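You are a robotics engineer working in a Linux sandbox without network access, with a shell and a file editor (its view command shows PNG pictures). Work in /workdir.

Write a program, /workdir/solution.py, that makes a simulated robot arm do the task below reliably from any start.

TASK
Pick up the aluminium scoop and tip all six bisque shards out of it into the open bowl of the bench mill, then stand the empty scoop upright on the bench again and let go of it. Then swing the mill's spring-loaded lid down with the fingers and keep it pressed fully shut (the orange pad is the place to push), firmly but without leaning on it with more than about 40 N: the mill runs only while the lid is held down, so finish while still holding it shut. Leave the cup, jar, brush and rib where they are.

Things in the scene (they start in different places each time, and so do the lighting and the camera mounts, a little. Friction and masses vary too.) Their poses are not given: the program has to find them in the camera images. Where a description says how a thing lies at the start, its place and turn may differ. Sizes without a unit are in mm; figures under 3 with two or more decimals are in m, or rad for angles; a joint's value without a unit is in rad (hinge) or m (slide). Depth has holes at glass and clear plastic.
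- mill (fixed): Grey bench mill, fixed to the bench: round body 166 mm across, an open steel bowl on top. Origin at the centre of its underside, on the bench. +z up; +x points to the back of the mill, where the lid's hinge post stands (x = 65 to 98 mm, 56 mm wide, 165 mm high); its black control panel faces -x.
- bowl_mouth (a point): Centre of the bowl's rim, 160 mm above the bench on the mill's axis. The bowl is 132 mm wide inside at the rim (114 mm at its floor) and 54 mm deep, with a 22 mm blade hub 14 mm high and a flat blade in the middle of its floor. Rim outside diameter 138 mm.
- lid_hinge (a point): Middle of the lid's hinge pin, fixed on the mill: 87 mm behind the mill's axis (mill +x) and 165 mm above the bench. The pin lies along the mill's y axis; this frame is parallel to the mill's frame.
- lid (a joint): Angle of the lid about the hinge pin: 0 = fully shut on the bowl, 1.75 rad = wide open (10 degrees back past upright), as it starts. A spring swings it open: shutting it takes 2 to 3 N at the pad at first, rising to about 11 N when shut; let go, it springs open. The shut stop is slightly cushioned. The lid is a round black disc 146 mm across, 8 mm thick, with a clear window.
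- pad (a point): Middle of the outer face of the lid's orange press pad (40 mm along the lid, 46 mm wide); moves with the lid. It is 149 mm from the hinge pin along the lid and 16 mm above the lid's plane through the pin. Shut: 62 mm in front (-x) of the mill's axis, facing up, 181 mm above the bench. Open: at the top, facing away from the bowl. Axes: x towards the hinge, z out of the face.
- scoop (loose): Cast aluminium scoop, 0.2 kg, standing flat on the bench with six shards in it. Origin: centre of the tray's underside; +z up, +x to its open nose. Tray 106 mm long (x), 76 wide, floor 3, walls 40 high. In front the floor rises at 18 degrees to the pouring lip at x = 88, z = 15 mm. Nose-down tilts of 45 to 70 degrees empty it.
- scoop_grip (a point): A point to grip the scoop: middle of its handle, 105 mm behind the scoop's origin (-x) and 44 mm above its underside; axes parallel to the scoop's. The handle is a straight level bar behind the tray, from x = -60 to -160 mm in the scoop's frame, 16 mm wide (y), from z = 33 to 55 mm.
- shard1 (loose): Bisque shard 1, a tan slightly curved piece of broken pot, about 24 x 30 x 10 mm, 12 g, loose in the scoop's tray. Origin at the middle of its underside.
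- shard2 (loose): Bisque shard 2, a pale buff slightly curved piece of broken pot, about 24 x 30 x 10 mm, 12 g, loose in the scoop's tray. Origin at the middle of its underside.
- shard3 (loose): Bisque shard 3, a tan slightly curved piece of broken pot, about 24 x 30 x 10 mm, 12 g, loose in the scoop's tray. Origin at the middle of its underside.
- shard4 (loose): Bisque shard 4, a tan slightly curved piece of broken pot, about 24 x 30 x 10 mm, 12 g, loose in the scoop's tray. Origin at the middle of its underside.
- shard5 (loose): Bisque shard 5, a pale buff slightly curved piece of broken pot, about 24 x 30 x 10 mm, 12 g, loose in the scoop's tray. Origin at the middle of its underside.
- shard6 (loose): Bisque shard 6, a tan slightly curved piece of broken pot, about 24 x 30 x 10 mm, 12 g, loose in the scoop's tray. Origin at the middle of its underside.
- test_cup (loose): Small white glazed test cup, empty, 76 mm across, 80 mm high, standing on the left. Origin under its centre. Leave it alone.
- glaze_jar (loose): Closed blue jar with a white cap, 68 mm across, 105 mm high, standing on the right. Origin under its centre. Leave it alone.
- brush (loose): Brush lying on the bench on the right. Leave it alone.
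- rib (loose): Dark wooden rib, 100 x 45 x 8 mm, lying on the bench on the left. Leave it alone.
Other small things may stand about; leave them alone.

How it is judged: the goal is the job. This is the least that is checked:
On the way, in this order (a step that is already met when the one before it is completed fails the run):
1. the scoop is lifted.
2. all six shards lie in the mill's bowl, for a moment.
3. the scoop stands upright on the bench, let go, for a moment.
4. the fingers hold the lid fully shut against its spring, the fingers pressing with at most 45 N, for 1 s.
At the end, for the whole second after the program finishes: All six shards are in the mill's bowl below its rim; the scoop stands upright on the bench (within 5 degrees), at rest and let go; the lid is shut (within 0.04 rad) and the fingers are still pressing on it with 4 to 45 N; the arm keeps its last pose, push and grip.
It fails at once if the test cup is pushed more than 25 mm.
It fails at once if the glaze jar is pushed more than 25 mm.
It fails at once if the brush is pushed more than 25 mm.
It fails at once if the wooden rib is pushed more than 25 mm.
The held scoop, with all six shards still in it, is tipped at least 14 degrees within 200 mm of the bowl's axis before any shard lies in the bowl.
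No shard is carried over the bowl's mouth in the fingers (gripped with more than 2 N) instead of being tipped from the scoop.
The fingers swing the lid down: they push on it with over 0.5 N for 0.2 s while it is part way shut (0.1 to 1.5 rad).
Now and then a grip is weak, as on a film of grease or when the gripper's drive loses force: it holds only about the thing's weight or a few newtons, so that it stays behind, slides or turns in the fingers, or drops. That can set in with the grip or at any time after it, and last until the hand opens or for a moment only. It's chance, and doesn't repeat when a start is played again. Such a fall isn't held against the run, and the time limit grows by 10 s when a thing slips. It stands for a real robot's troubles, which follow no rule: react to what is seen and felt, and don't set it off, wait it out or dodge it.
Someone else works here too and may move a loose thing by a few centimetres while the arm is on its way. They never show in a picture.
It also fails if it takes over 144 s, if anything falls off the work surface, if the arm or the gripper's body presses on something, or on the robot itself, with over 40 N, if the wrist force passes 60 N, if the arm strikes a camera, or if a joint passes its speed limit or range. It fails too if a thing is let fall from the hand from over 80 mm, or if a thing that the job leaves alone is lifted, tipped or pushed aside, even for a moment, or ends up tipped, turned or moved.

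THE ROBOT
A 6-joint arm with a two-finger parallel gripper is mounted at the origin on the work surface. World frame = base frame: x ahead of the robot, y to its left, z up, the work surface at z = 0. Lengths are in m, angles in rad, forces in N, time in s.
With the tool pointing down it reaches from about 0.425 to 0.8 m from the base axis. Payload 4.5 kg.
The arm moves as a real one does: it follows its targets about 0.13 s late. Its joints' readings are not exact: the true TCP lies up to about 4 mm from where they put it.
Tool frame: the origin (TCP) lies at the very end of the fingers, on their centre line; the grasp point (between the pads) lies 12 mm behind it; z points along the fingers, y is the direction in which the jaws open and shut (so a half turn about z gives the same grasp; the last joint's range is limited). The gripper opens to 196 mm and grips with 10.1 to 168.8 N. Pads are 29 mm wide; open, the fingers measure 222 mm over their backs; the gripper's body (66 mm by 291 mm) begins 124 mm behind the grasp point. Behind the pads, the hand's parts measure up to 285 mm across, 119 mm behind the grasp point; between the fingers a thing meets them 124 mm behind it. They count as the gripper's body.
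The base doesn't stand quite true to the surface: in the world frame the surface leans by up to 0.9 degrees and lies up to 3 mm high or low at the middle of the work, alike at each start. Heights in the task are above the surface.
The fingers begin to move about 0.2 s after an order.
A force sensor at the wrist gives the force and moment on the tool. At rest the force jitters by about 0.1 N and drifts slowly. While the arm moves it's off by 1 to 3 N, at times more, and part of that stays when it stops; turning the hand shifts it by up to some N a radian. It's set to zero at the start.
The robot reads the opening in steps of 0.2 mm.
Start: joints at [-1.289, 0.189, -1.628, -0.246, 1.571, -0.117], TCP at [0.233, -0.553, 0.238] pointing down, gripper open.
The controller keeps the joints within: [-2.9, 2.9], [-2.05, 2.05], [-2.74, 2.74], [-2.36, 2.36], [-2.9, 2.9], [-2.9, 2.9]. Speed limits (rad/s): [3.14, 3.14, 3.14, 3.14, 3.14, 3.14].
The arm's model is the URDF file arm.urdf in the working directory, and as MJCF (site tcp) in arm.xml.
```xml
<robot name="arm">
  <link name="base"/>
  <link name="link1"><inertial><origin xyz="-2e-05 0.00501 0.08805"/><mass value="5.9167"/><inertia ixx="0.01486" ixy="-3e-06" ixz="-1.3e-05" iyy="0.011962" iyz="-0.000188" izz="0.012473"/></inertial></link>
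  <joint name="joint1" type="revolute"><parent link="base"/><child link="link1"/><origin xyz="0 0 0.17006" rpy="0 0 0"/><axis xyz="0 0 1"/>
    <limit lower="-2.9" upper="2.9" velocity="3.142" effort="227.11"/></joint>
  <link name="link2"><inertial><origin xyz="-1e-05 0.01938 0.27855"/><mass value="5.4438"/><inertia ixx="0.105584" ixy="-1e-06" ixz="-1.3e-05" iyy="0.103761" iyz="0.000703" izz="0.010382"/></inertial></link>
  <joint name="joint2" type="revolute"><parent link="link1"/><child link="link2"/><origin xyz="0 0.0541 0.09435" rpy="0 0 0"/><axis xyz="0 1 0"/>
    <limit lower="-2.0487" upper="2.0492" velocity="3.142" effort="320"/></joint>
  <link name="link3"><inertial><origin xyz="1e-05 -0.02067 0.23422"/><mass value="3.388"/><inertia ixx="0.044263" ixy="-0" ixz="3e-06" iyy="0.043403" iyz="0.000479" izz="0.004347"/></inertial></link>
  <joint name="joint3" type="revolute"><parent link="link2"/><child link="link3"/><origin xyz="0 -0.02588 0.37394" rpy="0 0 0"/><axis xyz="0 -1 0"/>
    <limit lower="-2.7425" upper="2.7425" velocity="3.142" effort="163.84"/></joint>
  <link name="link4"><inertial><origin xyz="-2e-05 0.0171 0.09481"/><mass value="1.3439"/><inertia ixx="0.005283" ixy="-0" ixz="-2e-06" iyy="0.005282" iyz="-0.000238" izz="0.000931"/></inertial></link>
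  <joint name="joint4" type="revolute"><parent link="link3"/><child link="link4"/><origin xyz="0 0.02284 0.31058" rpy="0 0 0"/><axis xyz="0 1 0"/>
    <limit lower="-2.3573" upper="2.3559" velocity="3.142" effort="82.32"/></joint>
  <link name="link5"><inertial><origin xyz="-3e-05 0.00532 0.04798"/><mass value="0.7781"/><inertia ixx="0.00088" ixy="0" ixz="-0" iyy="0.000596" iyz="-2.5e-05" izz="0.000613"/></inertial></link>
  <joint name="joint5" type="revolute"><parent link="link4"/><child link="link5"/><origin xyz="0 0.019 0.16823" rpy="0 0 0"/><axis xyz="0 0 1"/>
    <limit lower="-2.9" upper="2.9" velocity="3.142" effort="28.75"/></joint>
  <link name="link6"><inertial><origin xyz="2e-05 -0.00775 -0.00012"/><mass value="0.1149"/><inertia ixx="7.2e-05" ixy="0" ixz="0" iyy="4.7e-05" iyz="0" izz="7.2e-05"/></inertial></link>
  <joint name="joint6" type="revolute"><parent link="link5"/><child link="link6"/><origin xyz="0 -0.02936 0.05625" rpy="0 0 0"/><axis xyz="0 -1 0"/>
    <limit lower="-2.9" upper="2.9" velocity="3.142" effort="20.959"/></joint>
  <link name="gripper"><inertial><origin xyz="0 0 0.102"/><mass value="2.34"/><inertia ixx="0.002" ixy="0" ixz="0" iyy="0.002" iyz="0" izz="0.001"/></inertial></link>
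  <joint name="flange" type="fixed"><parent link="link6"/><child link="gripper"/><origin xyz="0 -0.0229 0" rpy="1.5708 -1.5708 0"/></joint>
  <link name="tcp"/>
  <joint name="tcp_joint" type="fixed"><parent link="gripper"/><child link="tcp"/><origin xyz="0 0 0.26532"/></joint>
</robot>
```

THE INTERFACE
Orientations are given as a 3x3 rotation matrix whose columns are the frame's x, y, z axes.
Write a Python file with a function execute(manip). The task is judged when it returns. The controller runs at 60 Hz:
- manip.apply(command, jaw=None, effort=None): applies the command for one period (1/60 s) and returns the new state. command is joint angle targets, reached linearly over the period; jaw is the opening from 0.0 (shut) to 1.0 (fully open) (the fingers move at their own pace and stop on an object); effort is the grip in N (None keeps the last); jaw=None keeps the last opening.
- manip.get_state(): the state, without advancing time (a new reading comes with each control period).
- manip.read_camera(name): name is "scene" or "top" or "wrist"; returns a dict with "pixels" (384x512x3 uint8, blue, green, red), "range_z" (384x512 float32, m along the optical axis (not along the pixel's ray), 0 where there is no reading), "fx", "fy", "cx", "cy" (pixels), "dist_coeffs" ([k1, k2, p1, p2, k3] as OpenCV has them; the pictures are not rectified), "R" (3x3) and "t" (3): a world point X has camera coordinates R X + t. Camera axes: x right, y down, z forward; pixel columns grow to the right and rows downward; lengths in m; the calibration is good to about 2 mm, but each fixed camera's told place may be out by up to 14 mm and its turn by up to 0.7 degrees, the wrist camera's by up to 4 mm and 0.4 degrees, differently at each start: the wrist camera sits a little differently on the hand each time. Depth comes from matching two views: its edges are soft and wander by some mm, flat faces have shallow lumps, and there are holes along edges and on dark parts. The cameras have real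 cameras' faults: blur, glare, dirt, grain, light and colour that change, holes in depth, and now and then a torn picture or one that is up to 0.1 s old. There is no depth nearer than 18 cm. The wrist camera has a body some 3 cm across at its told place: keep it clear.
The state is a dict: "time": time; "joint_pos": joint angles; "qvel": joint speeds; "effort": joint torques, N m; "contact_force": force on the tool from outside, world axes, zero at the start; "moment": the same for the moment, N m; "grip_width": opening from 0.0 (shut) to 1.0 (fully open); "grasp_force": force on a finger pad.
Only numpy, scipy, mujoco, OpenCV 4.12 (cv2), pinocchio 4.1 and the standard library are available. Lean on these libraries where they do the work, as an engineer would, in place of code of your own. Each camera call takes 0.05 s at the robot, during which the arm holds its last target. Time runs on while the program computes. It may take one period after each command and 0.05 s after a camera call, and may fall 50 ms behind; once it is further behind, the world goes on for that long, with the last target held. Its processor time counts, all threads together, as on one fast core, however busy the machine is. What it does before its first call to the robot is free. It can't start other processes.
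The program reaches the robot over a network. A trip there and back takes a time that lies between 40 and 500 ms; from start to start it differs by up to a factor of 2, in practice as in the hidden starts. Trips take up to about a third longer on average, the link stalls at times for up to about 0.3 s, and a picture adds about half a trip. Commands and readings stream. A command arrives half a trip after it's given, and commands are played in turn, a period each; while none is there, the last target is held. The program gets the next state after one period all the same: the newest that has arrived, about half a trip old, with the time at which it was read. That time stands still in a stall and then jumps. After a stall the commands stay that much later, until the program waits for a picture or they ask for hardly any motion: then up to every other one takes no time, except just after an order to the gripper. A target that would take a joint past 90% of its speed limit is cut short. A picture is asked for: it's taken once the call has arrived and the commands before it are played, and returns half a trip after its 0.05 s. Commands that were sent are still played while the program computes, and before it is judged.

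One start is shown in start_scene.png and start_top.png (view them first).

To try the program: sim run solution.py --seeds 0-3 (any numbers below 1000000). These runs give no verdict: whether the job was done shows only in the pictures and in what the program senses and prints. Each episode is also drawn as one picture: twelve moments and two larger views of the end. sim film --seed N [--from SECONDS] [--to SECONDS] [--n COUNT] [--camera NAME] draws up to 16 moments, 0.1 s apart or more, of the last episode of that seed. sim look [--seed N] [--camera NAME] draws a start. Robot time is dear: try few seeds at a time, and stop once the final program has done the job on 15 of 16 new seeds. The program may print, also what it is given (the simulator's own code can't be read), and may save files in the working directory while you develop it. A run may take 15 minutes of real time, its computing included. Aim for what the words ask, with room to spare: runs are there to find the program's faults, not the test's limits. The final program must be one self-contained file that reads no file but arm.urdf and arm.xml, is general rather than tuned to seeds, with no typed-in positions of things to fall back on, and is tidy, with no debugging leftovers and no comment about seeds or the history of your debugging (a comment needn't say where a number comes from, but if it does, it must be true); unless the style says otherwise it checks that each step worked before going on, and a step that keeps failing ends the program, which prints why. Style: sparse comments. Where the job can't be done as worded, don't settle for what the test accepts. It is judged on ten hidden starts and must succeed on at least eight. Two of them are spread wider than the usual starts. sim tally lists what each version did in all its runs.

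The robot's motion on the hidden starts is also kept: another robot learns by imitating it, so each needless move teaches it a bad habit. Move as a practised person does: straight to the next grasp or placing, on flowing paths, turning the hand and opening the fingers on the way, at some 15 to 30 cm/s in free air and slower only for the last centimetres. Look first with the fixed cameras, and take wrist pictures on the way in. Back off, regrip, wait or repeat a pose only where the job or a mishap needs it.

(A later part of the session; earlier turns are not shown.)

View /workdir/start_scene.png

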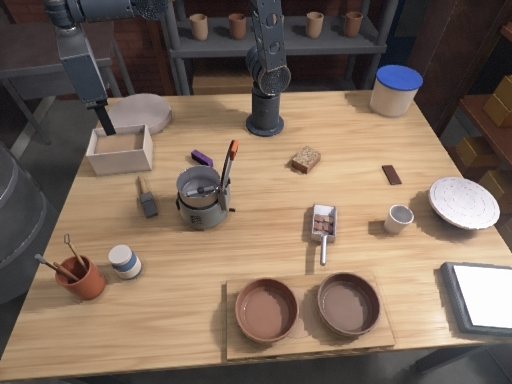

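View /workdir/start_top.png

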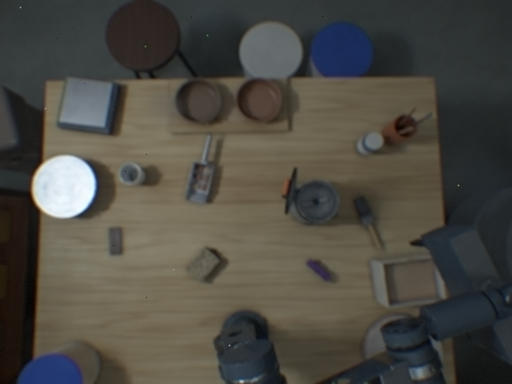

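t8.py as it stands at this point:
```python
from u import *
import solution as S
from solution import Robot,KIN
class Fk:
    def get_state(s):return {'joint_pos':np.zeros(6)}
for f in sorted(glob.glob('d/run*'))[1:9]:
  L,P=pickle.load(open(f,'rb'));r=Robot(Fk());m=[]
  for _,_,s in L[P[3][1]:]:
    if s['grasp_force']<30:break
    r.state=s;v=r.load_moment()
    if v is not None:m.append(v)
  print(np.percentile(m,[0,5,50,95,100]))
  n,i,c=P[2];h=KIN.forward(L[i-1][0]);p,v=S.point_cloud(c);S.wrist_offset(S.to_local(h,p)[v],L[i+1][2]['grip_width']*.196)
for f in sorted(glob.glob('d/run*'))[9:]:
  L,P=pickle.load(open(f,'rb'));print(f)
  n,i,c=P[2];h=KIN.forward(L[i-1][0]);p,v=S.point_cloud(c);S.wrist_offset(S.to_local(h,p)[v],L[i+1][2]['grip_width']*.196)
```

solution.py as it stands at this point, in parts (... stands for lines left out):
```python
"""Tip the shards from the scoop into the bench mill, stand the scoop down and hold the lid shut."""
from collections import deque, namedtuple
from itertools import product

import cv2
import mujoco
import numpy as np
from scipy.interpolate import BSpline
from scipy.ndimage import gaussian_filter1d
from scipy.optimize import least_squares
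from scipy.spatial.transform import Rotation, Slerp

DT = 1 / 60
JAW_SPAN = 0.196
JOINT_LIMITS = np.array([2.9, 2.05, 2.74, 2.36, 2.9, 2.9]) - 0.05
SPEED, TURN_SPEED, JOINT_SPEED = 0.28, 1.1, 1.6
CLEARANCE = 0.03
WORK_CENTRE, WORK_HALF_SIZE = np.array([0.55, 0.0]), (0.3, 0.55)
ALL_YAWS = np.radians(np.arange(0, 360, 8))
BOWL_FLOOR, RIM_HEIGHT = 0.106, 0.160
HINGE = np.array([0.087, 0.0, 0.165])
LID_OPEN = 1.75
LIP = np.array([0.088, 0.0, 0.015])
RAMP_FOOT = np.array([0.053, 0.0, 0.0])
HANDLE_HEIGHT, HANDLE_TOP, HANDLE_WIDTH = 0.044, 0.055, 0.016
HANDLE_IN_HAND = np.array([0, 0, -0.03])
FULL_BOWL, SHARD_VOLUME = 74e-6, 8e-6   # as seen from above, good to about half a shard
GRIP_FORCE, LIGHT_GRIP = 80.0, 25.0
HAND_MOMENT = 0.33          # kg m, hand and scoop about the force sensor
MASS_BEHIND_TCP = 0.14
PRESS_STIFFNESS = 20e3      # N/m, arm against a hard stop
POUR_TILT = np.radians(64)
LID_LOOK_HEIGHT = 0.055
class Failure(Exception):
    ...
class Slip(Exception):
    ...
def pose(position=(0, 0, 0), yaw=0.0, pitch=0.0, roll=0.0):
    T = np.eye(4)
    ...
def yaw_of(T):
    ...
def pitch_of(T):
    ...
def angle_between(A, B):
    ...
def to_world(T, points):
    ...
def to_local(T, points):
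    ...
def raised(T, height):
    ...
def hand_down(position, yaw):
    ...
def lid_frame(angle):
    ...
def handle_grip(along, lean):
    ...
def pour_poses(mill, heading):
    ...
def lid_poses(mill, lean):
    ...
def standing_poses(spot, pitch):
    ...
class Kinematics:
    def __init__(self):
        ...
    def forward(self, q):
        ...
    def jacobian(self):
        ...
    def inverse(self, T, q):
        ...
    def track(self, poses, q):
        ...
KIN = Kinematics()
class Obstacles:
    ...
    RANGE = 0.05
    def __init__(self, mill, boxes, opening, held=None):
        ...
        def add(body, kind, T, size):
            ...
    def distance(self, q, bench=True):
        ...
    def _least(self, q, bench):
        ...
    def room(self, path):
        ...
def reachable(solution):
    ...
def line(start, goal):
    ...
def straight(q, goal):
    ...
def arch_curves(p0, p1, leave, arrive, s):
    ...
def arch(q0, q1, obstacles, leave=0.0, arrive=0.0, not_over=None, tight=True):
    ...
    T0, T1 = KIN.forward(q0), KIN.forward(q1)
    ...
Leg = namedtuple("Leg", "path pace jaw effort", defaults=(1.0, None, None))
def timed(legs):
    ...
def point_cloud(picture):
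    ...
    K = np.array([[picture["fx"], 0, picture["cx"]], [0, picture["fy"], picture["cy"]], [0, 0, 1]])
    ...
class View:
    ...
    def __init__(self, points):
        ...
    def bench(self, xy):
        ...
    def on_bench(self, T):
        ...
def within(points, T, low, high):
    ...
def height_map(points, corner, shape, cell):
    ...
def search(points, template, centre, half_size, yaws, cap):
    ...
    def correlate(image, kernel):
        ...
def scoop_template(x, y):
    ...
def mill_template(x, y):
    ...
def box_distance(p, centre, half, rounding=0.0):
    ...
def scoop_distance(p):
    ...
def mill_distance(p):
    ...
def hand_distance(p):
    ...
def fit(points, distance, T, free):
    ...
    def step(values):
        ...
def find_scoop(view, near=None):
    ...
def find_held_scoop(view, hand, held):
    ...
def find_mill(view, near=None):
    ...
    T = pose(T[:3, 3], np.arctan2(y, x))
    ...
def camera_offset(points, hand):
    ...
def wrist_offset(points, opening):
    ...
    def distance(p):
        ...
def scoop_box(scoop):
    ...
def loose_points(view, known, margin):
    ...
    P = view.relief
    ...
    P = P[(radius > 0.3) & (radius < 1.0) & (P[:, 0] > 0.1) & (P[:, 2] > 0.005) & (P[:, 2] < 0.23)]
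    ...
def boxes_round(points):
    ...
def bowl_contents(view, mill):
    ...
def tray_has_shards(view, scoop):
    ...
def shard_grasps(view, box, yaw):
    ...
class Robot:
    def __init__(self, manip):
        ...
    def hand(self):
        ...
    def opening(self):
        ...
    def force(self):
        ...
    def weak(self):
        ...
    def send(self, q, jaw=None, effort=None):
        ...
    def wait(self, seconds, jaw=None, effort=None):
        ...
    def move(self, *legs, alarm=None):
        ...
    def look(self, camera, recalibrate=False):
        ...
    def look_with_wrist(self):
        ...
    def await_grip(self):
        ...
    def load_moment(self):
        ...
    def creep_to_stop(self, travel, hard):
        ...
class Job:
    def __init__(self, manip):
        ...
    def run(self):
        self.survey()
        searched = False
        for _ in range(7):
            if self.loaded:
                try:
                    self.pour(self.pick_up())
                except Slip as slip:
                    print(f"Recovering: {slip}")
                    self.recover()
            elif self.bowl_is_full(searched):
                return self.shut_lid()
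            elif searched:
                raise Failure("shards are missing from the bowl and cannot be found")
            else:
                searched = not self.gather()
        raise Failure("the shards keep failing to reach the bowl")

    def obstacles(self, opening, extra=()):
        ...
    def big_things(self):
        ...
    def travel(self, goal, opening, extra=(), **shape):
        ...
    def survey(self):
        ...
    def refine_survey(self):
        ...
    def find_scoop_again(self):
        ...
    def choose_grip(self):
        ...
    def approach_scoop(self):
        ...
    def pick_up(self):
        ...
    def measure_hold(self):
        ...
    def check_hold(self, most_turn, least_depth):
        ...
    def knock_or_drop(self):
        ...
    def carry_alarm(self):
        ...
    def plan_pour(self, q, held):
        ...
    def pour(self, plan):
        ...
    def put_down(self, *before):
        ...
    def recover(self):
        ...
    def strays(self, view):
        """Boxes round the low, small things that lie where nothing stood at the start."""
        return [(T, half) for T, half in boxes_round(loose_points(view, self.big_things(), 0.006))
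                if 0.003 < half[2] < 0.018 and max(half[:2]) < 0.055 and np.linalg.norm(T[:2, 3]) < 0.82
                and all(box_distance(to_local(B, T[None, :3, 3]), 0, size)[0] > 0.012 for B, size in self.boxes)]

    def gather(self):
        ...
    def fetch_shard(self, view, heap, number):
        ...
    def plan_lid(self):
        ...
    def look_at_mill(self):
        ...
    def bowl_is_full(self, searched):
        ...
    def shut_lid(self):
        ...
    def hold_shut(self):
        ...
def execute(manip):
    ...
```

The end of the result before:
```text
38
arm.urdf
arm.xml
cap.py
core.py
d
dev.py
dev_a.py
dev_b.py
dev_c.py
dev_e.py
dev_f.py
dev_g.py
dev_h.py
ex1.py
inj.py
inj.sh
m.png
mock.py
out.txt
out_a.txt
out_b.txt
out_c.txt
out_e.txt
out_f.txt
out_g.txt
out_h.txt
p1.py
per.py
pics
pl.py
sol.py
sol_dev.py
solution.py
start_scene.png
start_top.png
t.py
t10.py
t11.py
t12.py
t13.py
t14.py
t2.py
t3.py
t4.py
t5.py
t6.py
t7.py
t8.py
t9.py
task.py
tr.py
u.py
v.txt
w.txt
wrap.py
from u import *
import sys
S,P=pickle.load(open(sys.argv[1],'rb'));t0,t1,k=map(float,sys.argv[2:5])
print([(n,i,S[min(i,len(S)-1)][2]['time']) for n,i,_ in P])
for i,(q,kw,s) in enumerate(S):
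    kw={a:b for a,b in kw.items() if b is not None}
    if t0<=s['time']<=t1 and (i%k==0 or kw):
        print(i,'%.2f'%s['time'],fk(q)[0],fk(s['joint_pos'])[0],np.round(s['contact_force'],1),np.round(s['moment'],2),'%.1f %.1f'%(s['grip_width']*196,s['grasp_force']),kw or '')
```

```bash
cd /workdir && cat > t15.py <<'E'
import glob,pickle,numpy as np,solution as S
np.set_printoptions(precision=3,suppress=True,linewidth=170)
class M:
    def __init__(s,L): s.L=L;s.i=0;s.pic=None
    def get_state(s): return s.L[0][2]
    def apply(s,q,**k): return s.L[min(s.i+1,len(s.L)-1)][2]
    def read_camera(s,n): return s.pic
for f in sorted(glob.glob('d/run_*.pkl')):
    try: L,P=pickle.load(open(f,'rb'))
    except Exception as e: continue
    if not L or P[0][0]!='top': continue
    m=M(L);j=S.Job(m);m.pic=P[0][2]
    try:j.survey()
    except S.Failure: continue
    print(f,len(P),'boxes',len(j.boxes))
    first=True
    for n,i,c in P[1:]:
        m.i=i;m.pic=c;j.robot.q=L[i-1][0];r=j.robot
        if n=='top':
            if first and 'wrist' not in r.offsets: j.refine_survey()
            v=r.look('top')
        elif n=='wrist':
            v=r.look_with_wrist()
            if first:
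                sc=S.find_scoop(v,j.scoop)
                if sc is not None: j.scoop=sc;j.boxes+=S.boxes_round(S.loose_points(v,j.big_things(),0.022))
                first=False;continue
        else: continue
        ex=''
        if n=='wrist' and r.hand[2,3]>0.33:
            mm=S.find_mill(v,j.mill)
            if mm is not None: j.mill=mm;ex='missing %.2f'%((S.FULL_BOWL-S.bowl_contents(v,mm))/S.SHARD_VOLUME)
        if n=='top' or ex:
            print('  ',n,i,ex,[(T[:2,3],np.array(h)*2) for T,h in j.strays(v)])
E
python3 t15.py
```

```text
d/run_1799222336905758808.pkl 4 boxes 16
   top 214  [(array([ 0.378, -0.646]), array([0.018, 0.018, 0.01 ]))]
d/run_1799222336906595787.pkl 6 boxes 14
   top 134  []
   wrist 1017 missing 0.16 [(array([0.39 , 0.326]), array([0.018, 0.018, 0.032]))]
d/run_1799222336966721359.pkl 6 boxes 15
   top 136  [(array([0.333, 0.557]), array([0.024, 0.024, 0.009]))]
   wrist 1028 missing -0.38 []
d/run_1799222487425394997.pkl 5 boxes 15
   top 148  []
   wrist 979 missing 0.06 []
d/run_1799222487425395371.pkl 5 boxes 14
   top 201  []
   wrist 1146 missing 0.04 []
d/run_1799222487610109131.pkl 5 boxes 13
   top 134  [(array([0.744, 0.332]), array([0.018, 0.018, 0.008]))]
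   wrist 1014 missing -0.35 []
d/run_1799222487634263307.pkl 5 boxes 15
   top 214  []
   wrist 1214 missing -0.03 []
d/run_1799222526174415996.pkl 5 boxes 15
   top 205  []
   wrist 1121 missing 0.23 []
d/run_1799222528912008461.pkl 5 boxes 15
   top 125  []
   wrist 1035 missing 0.34 []
d/run_1799223052042756415.pkl 4 boxes 16
   top 253  []
d/run_1799223052045529700.pkl 44 boxes 18
   top 214  []
d/run_1799223052045642176.pkl 44 boxes 15
   top 140  []
d/run_1799223052047919113.pkl 44 boxes 14
   top 129  []
d/run_1799223700869087800.pkl 7 boxes 16
   top 242  []
   wrist 1225 missing -0.90 []
d/run_1799223701164694205.pkl 7 boxes 14
   top 129  []
   wrist 1011 missing 0.17 [(array([0.402, 0.242]), array([0.018, 0.018, 0.036])), (array([0.486, 0.44 ]), array([0.018, 0.018, 0.032]))]
d/run_1799223823594496502.pkl 11 boxes 15
   top 143  []
   wrist 1314 missing 0.22 [(array([ 0.504, -0.214]), array([0.018, 0.018, 0.027]))]
d/run_1799223922767799392.pkl 12 boxes 16
   top 119  []
   wrist 1668 missing -0.29 []
d/run_1799224074057329233.pkl 13 boxes 16
   top 128  []
   top 654  []
   wrist 2281 missing -0.09 []
d/run_1799224213420088386.pkl 12 boxes 15
   top 201  []
   wrist 1894 missing 0.10 [(array([ 0.438, -0.298]), array([0.018, 0.018, 0.031]))]
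d/run_1799224426398466116.pkl 11 boxes 15
   top 198  []
   wrist 1442 missing 0.03 []
d/run_1799224426404871419.pkl 6 boxes 14
   top 100  []
d/run_1799224542125779973.pkl 10 boxes 15
   top 147  []
   wrist 1331 missing 0.51 []
d/run_1799224542125784109.pkl 9 boxes 18
   top 215  []
   top 1051  [(array([0.207, 0.254]), array([0.018, 0.024, 0.007])), (array([0.579, 0.131]), array([0.024, 0.024, 0.033]))]
   top 1256  [(array([0.544, 0.162]), array([0.029, 0.065, 0.031]))]
   wrist 1416 missing 0.59 []
d/run_1799224711392329695.pkl 20 boxes 14
   top 144  []
   top 909  [(array([ 0.57 , -0.025]), array([0.024, 0.03 , 0.015])), (array([ 0.612, -0.061]), array([0.024, 0.03 , 0.015])), (array([ 0.624, -0.019]), array([0.024, 0.03 , 0.013])), (array([ 0.654, -0.052]), array([0.03 , 0.03 , 0.014])), (array([ 0.654, -0.088]), array([0.018, 0.018, 0.014])), (array([ 0.669, -0.025]), array([0.024, 0.036, 0.013]))]
   wrist 4371 missing -0.07 []
d/run_1799225093092426974.pkl 8 boxes 15
   top 223  []
   wrist 1130 missing 0.53 []
d/run_1799225546162232431.pkl 7 boxes 16
   top 184  []
   wrist 1126 missing -0.38 []
```

```bash
cd /workdir && python3 - <<'E'
s=open('t15.py').read()
s=s.replace("            print('  ',n,i,ex,[(T[:2,3],np.array(h)*2) for T,h in j.strays(v)])","""            for T,h in j.strays(v):
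                p=S.within(v.relief,T,(-h[0],-h[1],-1),(h[0],h[1],1))
                print(f[-10:],n,i,T[:2,3],np.array(h)*2,len(p),np.percentile(p[:,2],[10,25,50,75,90])*1000)
                X=c['R']@(T[:3,3]-r.offsets.get(n,0))+c['t'];u=int(c['fx']*X[0]/X[2]+c['cx']);w=int(c['fy']*X[1]/X[2]+c['cy'])
                im=cv2.copyMakeBorder(c['pixels'],50,50,50,50,0)[max(w,0):max(w,0)+100,max(u,0):max(u,0)+100]
                d=cv2.copyMakeBorder(c['range_z'],50,50,50,50,0)[max(w,0):max(w,0)+100,max(u,0):max(u,0)+100]
                d=cv2.applyColorMap(np.clip((X[2]-d+.03)*2500,0,255).astype(np.uint8),2)*(d>0)[...,None]
                if im.shape[:2]==(100,100):OUT.append(np.vstack([im,d]).astype(np.uint8))""").replace("    print(f,len(P),'boxes',len(j.boxes))\n","").replace("class M:","import cv2\nOUT=[]\nclass M:")
s+="\nwhile len(OUT)%9:OUT.append(OUT[0]*0)\ncv2.imwrite('m.png',cv2.resize(np.vstack([np.hstack(OUT[k:k+9]) for k in range(0,len(OUT),9)]),None,fx=1.6,fy=1.6))\n"
open('t16.py','w').write(s)
E
python3 t16.py
```

View /workdir/m.png

```text
758808.pkl top 214 [ 0.378 -0.646] [0.018 0.018 0.01 ] 24 [1.155 2.517 5.13  5.982 8.973]
595787.pkl wrist 1017 [0.39  0.326] [0.018 0.018 0.032] 16 [ 0.248  2.336 15.32  25.479 26.666]
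721359.pkl top 136 [0.333 0.557] [0.024 0.024 0.009] 43 [1.511 2.874 5.402 6.555 7.489]
109131.pkl top 134 [0.744 0.332] [0.018 0.018 0.008] 22 [2.357 3.032 5.049 7.006 7.098]
694205.pkl wrist 1011 [0.402 0.242] [0.018 0.018 0.036] 16 [ 1.327  5.187 14.898 23.61  32.26 ]
694205.pkl wrist 1011 [0.486 0.44 ] [0.018 0.018 0.032] 40 [ 4.618  5.151  6.846 15.117 21.114]
496502.pkl wrist 1314 [ 0.504 -0.214] [0.018 0.018 0.027] 20 [ 6.286  7.628 11.882 21.922 25.908]
088386.pkl wrist 1894 [ 0.438 -0.298] [0.018 0.018 0.031] 13 [ 1.396  8.848 18.377 21.989 28.237]
784109.pkl top 1051 [0.207 0.254] [0.018 0.024 0.007] 32 [0.935 2.954 5.032 6.115 7.014]
784109.pkl top 1051 [0.579 0.131] [0.024 0.024 0.033] 98 [ 18.299  32.045 484.801 492.798 496.068]
784109.pkl top 1256 [0.544 0.162] [0.029 0.065 0.031] 128 [ 1.083  3.274  7.798 17.114 26.399]
329695.pkl top 909 [ 0.57  -0.025] [0.024 0.03  0.015] 52 [ 1.579  5.099  7.54   9.896 11.608]
329695.pkl top 909 [ 0.612 -0.061] [0.024 0.03  0.015] 55 [ 4.298  6.111  8.06  10.995 12.884]
329695.pkl top 909 [ 0.624 -0.019] [0.024 0.03  0.013] 55 [ 2.033  3.809  6.105  8.569 10.832]
329695.pkl top 909 [ 0.654 -0.052] [0.03  0.03  0.014] 62 [ 1.283  3.794  6.73   8.798 10.853]
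329695.pkl top 909 [ 0.654 -0.088] [0.018 0.018 0.014] 25 [ 4.38   6.413  8.07   9.536 12.119]
329695.pkl top 909 [ 0.669 -0.025] [0.024 0.036 0.013] 54 [ 2.843  5.016  6.835  9.364 10.909]
```

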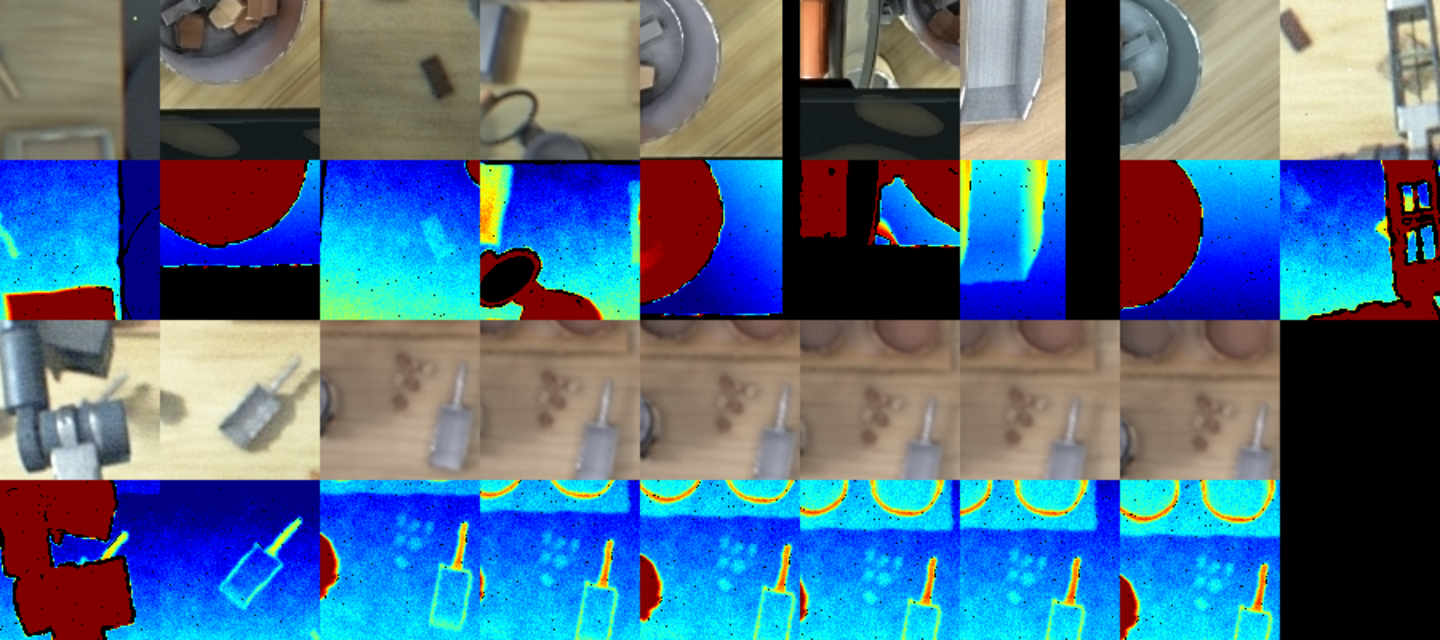

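```bash
cd /workdir && python3 - <<'E'
s=open('solution.py').read()
a='''        """Boxes round the low, small things that lie where nothing stood at the start."""
        return [(T, half) for T, half in boxes_round(loose_points(view, self.big_things(), 0.006))
                if 0.003 < half[2] < 0.018 and max(half[:2]) < 0.055 and np.linalg.norm(T[:2, 3]) < 0.82
'''
b='''        """Boxes round the small, flat things that lie where nothing stood at the start."""
        return [(T, half) for T, half in boxes_round(loose_points(view, self.big_things(), 0.006))
                if 0.0042 < half[2] < 0.018 and half[2] < max(half[:2]) < 0.055 and np.linalg.norm(T[:2, 3]) < 0.82
'''
assert a in s; s=s.replace(a,b)
a='''            else:
                searched = not self.gather()
'''
b='''            else:
                print("Recovering: shards seem to be missing from the bowl")
                searched = not self.gather()
'''
assert a in s; s=s.replace(a,b)
open('solution.py','w').write(s)
E
sed -e "s/if n=='top' or ex:/if n=='top' or ex or ('329695' in f and 1000<i<4200):/" t15.py > t17.py; python3 t17.py | grep -v '\[\]$' | grep -B1 array | cut -c1-420
```

```text
d/run_1799222336905758808.pkl 4 boxes 16
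   top 214  [(array([ 0.378, -0.646]), array([0.018, 0.018, 0.01 ]))]
--
d/run_1799222336966721359.pkl 6 boxes 15
   top 136  [(array([0.333, 0.557]), array([0.024, 0.024, 0.009]))]
--
d/run_1799224542125784109.pkl 9 boxes 18
   top 1256  [(array([0.544, 0.162]), array([0.029, 0.065, 0.031]))]
d/run_1799224711392329695.pkl 20 boxes 14
   top 909  [(array([ 0.57 , -0.025]), array([0.024, 0.03 , 0.015])), (array([ 0.612, -0.061]), array([0.024, 0.03 , 0.015])), (array([ 0.624, -0.019]), array([0.024, 0.03 , 0.013])), (array([ 0.654, -0.052]), array([0.03 , 0.03 , 0.014])), (array([ 0.654, -0.088]), array([0.018, 0.018, 0.014])), (array([ 0.669, -0.025]), array([0.024, 0.036, 0.013]))]
   wrist 1041  [(array([ 0.564, -0.031]), array([0.036, 0.03 , 0.014])), (array([ 0.612, -0.045]), array([0.076, 0.038, 0.012])), (array([ 0.654, -0.062]), array([0.101, 0.046, 0.013]))]
   wrist 1110  [(array([ 0.564, -0.031]), array([0.036, 0.03 , 0.013])), (array([ 0.609, -0.064]), array([0.03 , 0.036, 0.012])), (array([ 0.618, -0.028]), array([0.03 , 0.03 , 0.012])), (array([ 0.648, -0.1  ]), array([0.03 , 0.03 , 0.012])), (array([ 0.66 , -0.046]), array([0.071, 0.041, 0.014]))]
   wrist 1615  [(array([ 0.609, -0.064]), array([0.036, 0.03 , 0.012])), (array([ 0.618, -0.028]), array([0.03 , 0.03 , 0.012])), (array([ 0.648, -0.1  ]), array([0.03 , 0.03 , 0.012])), (array([ 0.66 , -0.046]), array([0.07 , 0.044, 0.013]))]
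   wrist 1993  [(array([ 0.648, -0.1  ]), array([0.03 , 0.03 , 0.012])), (array([ 0.66 , -0.046]), array([0.071, 0.041, 0.013]))]
   wrist 2404  [(array([ 0.618, -0.028]), array([0.03 , 0.03 , 0.012])), (array([ 0.661, -0.047]), array([0.07 , 0.041, 0.013]))]
   wrist 2727  [(array([ 0.66 , -0.046]), array([0.07 , 0.044, 0.014]))]
   wrist 3148  [(array([ 0.651, -0.061]), array([0.036, 0.036, 0.013]))]
```

```bash
cd /workdir && sed -i 's/0.0042 < half\[2\]/0.0045 < half[2]/' solution.py && python3 -c "import solution" && sim run solution.py --seeds 104-107
```

```text
seed 104: ran (5.93 s, 0.25 s of it while the program computed)
  peaks (forces smoothed over 0.04 s; joint_speed as a share of its limit): {'wrist_N': 2.66, 'joint_speed': 0.16}
  printed:
    Stopped: there is no room to grip the scoop's handle
seed 105: ran (44.09 s, 0.47 s of it while the program computed)
  peaks (forces smoothed over 0.04 s; joint_speed as a share of its limit): {'wrist_N': 23.09, 'joint_speed': 0.35}
  printed:
    Recovering: shards seem to be missing from the bowl
    Done: the lid is held shut with 21 N.
seed 106: ran (33.98 s, 0.24 s of it while the program computed)
  peaks (forces smoothed over 0.04 s; joint_speed as a share of its limit): {'wrist_N': 24.1, 'joint_speed': 0.36}
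  printed:
    Done: the lid is held shut with 23 N.
seed 107: ran (27.84 s, 0.33 s of it while the program computed)
  peaks (forces smoothed over 0.04 s; joint_speed as a share of its limit): {'wrist_N': 26.7, 'joint_speed': 0.43}
  printed:
    Done: the lid is held shut with 24 N.
seed 104 drawn, picture: /workdir/pics/film_48_104.png
seed 105 drawn, picture: /workdir/pics/film_48_105.png
seed 106 drawn, picture: /workdir/pics/film_48_106.png
seed 107 drawn, picture: /workdir/pics/film_48_107.png
4 run
```

View /workdir/pics/film_48_104.png

View /workdir/pics/film_48_105.png

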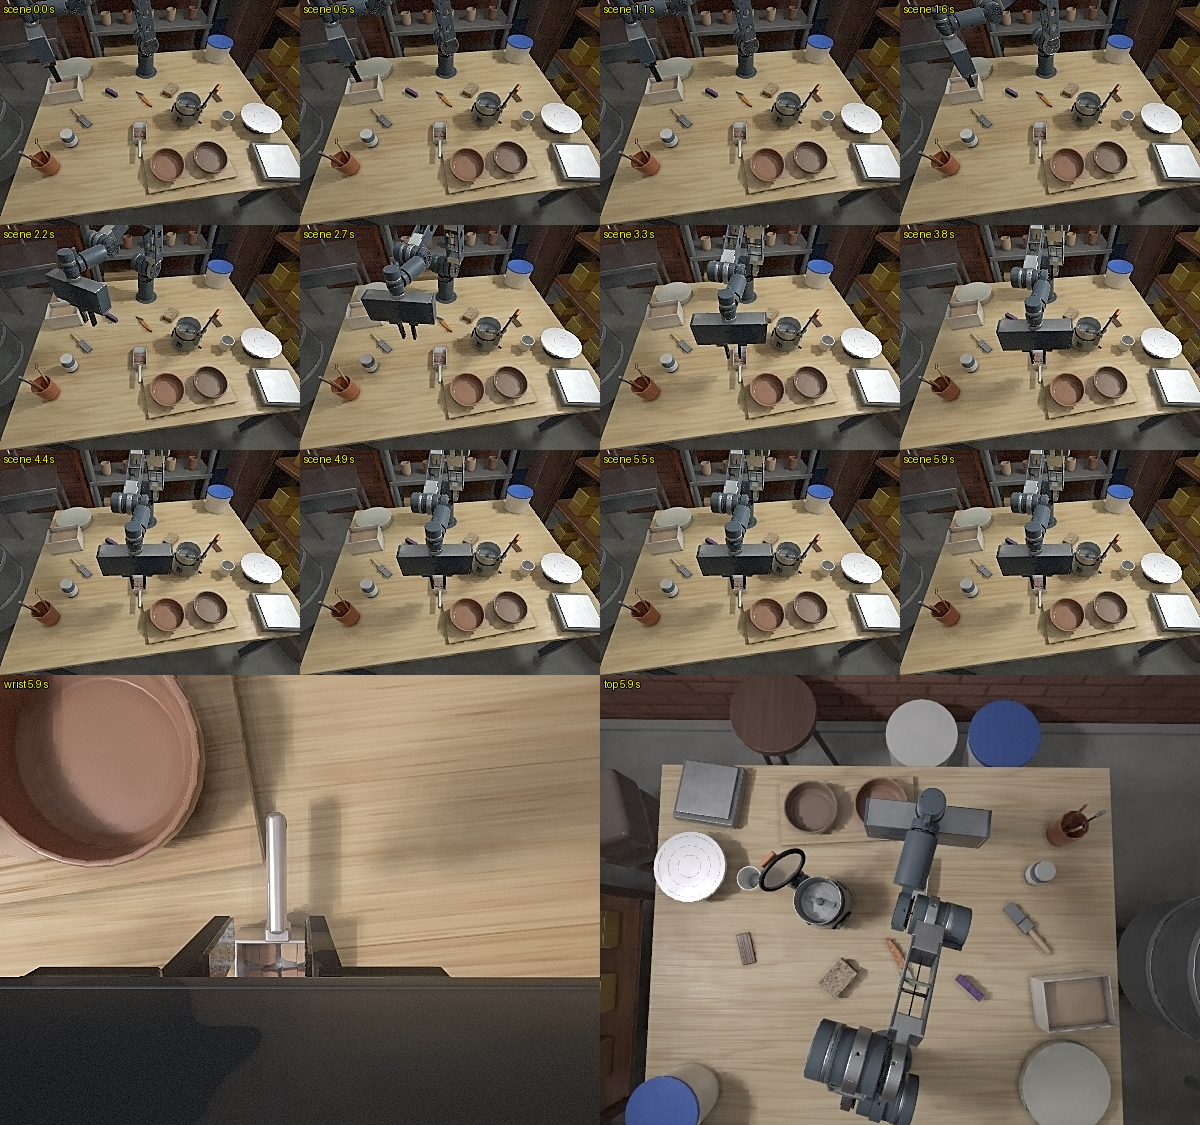

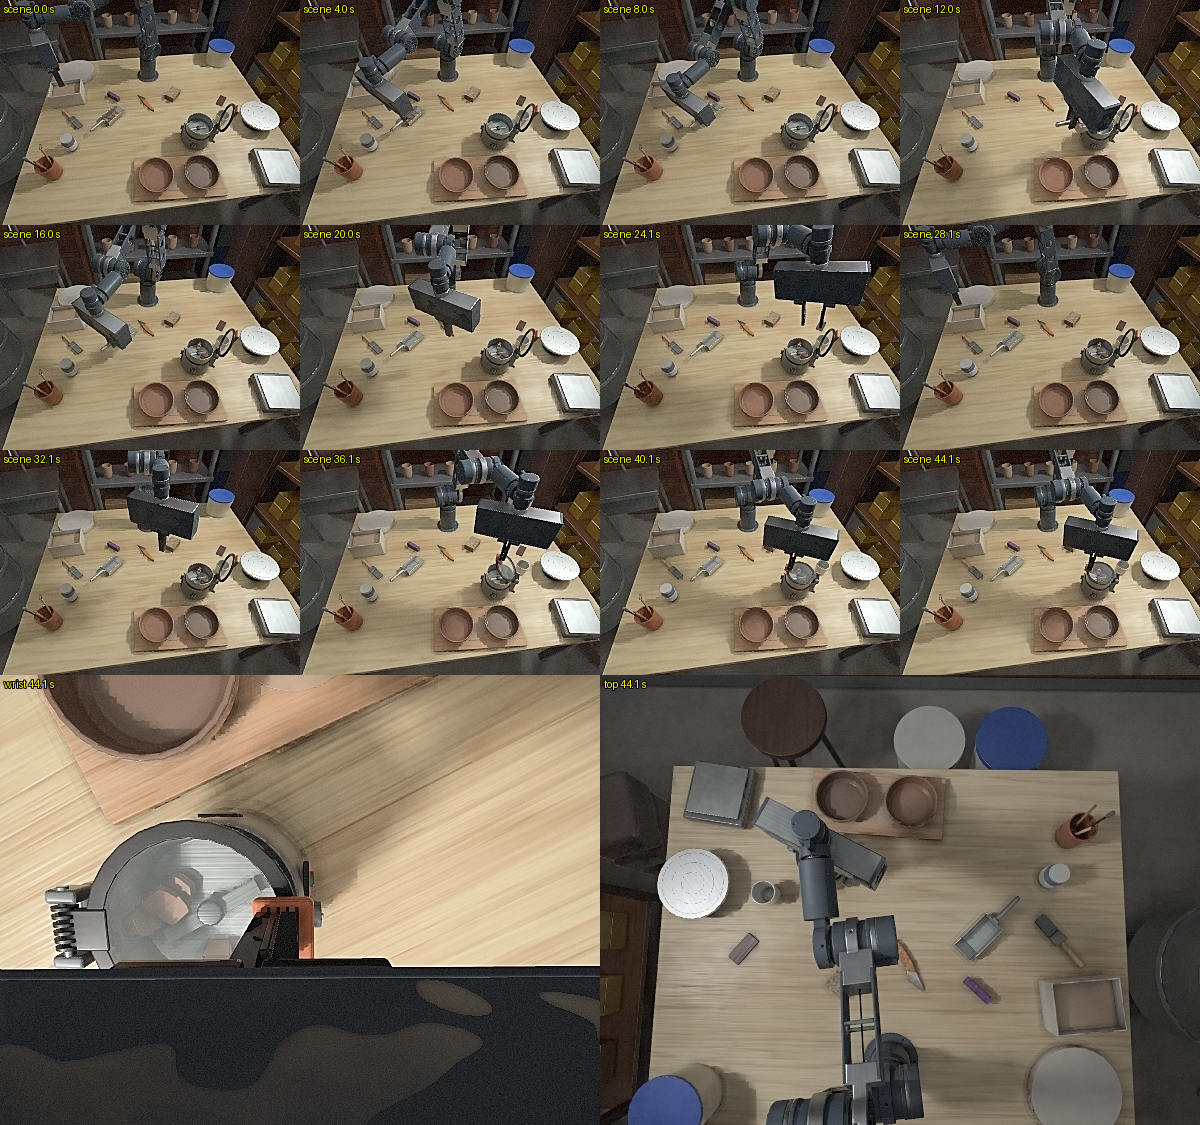

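```bash
cd /workdir && cat solution.py wrap.py > dev.py; sim run dev.py --seeds 104-105
```

```text
seed 104: ran (5.97 s, 0.3 s of it while the program computed)
  peaks (forces smoothed over 0.04 s; joint_speed as a share of its limit): {'wrist_N': 2.66, 'joint_speed': 0.16}
  printed:
    d/run_1799225926497248345.pkl
    Stopped: there is no room to grip the scoop's handle
seed 105: ran (33.49 s, 0.26 s of it while the program computed)
  peaks (forces smoothed over 0.04 s; joint_speed as a share of its limit): {'wrist_N': 21.95, 'joint_speed': 0.35}
  printed:
    d/run_1799225926502671677.pkl
    Done: the lid is held shut with 19 N.
seed 104 drawn, picture: /workdir/pics/film_50_104.png
seed 105 drawn, picture: /workdir/pics/film_50_105.png
2 run
```

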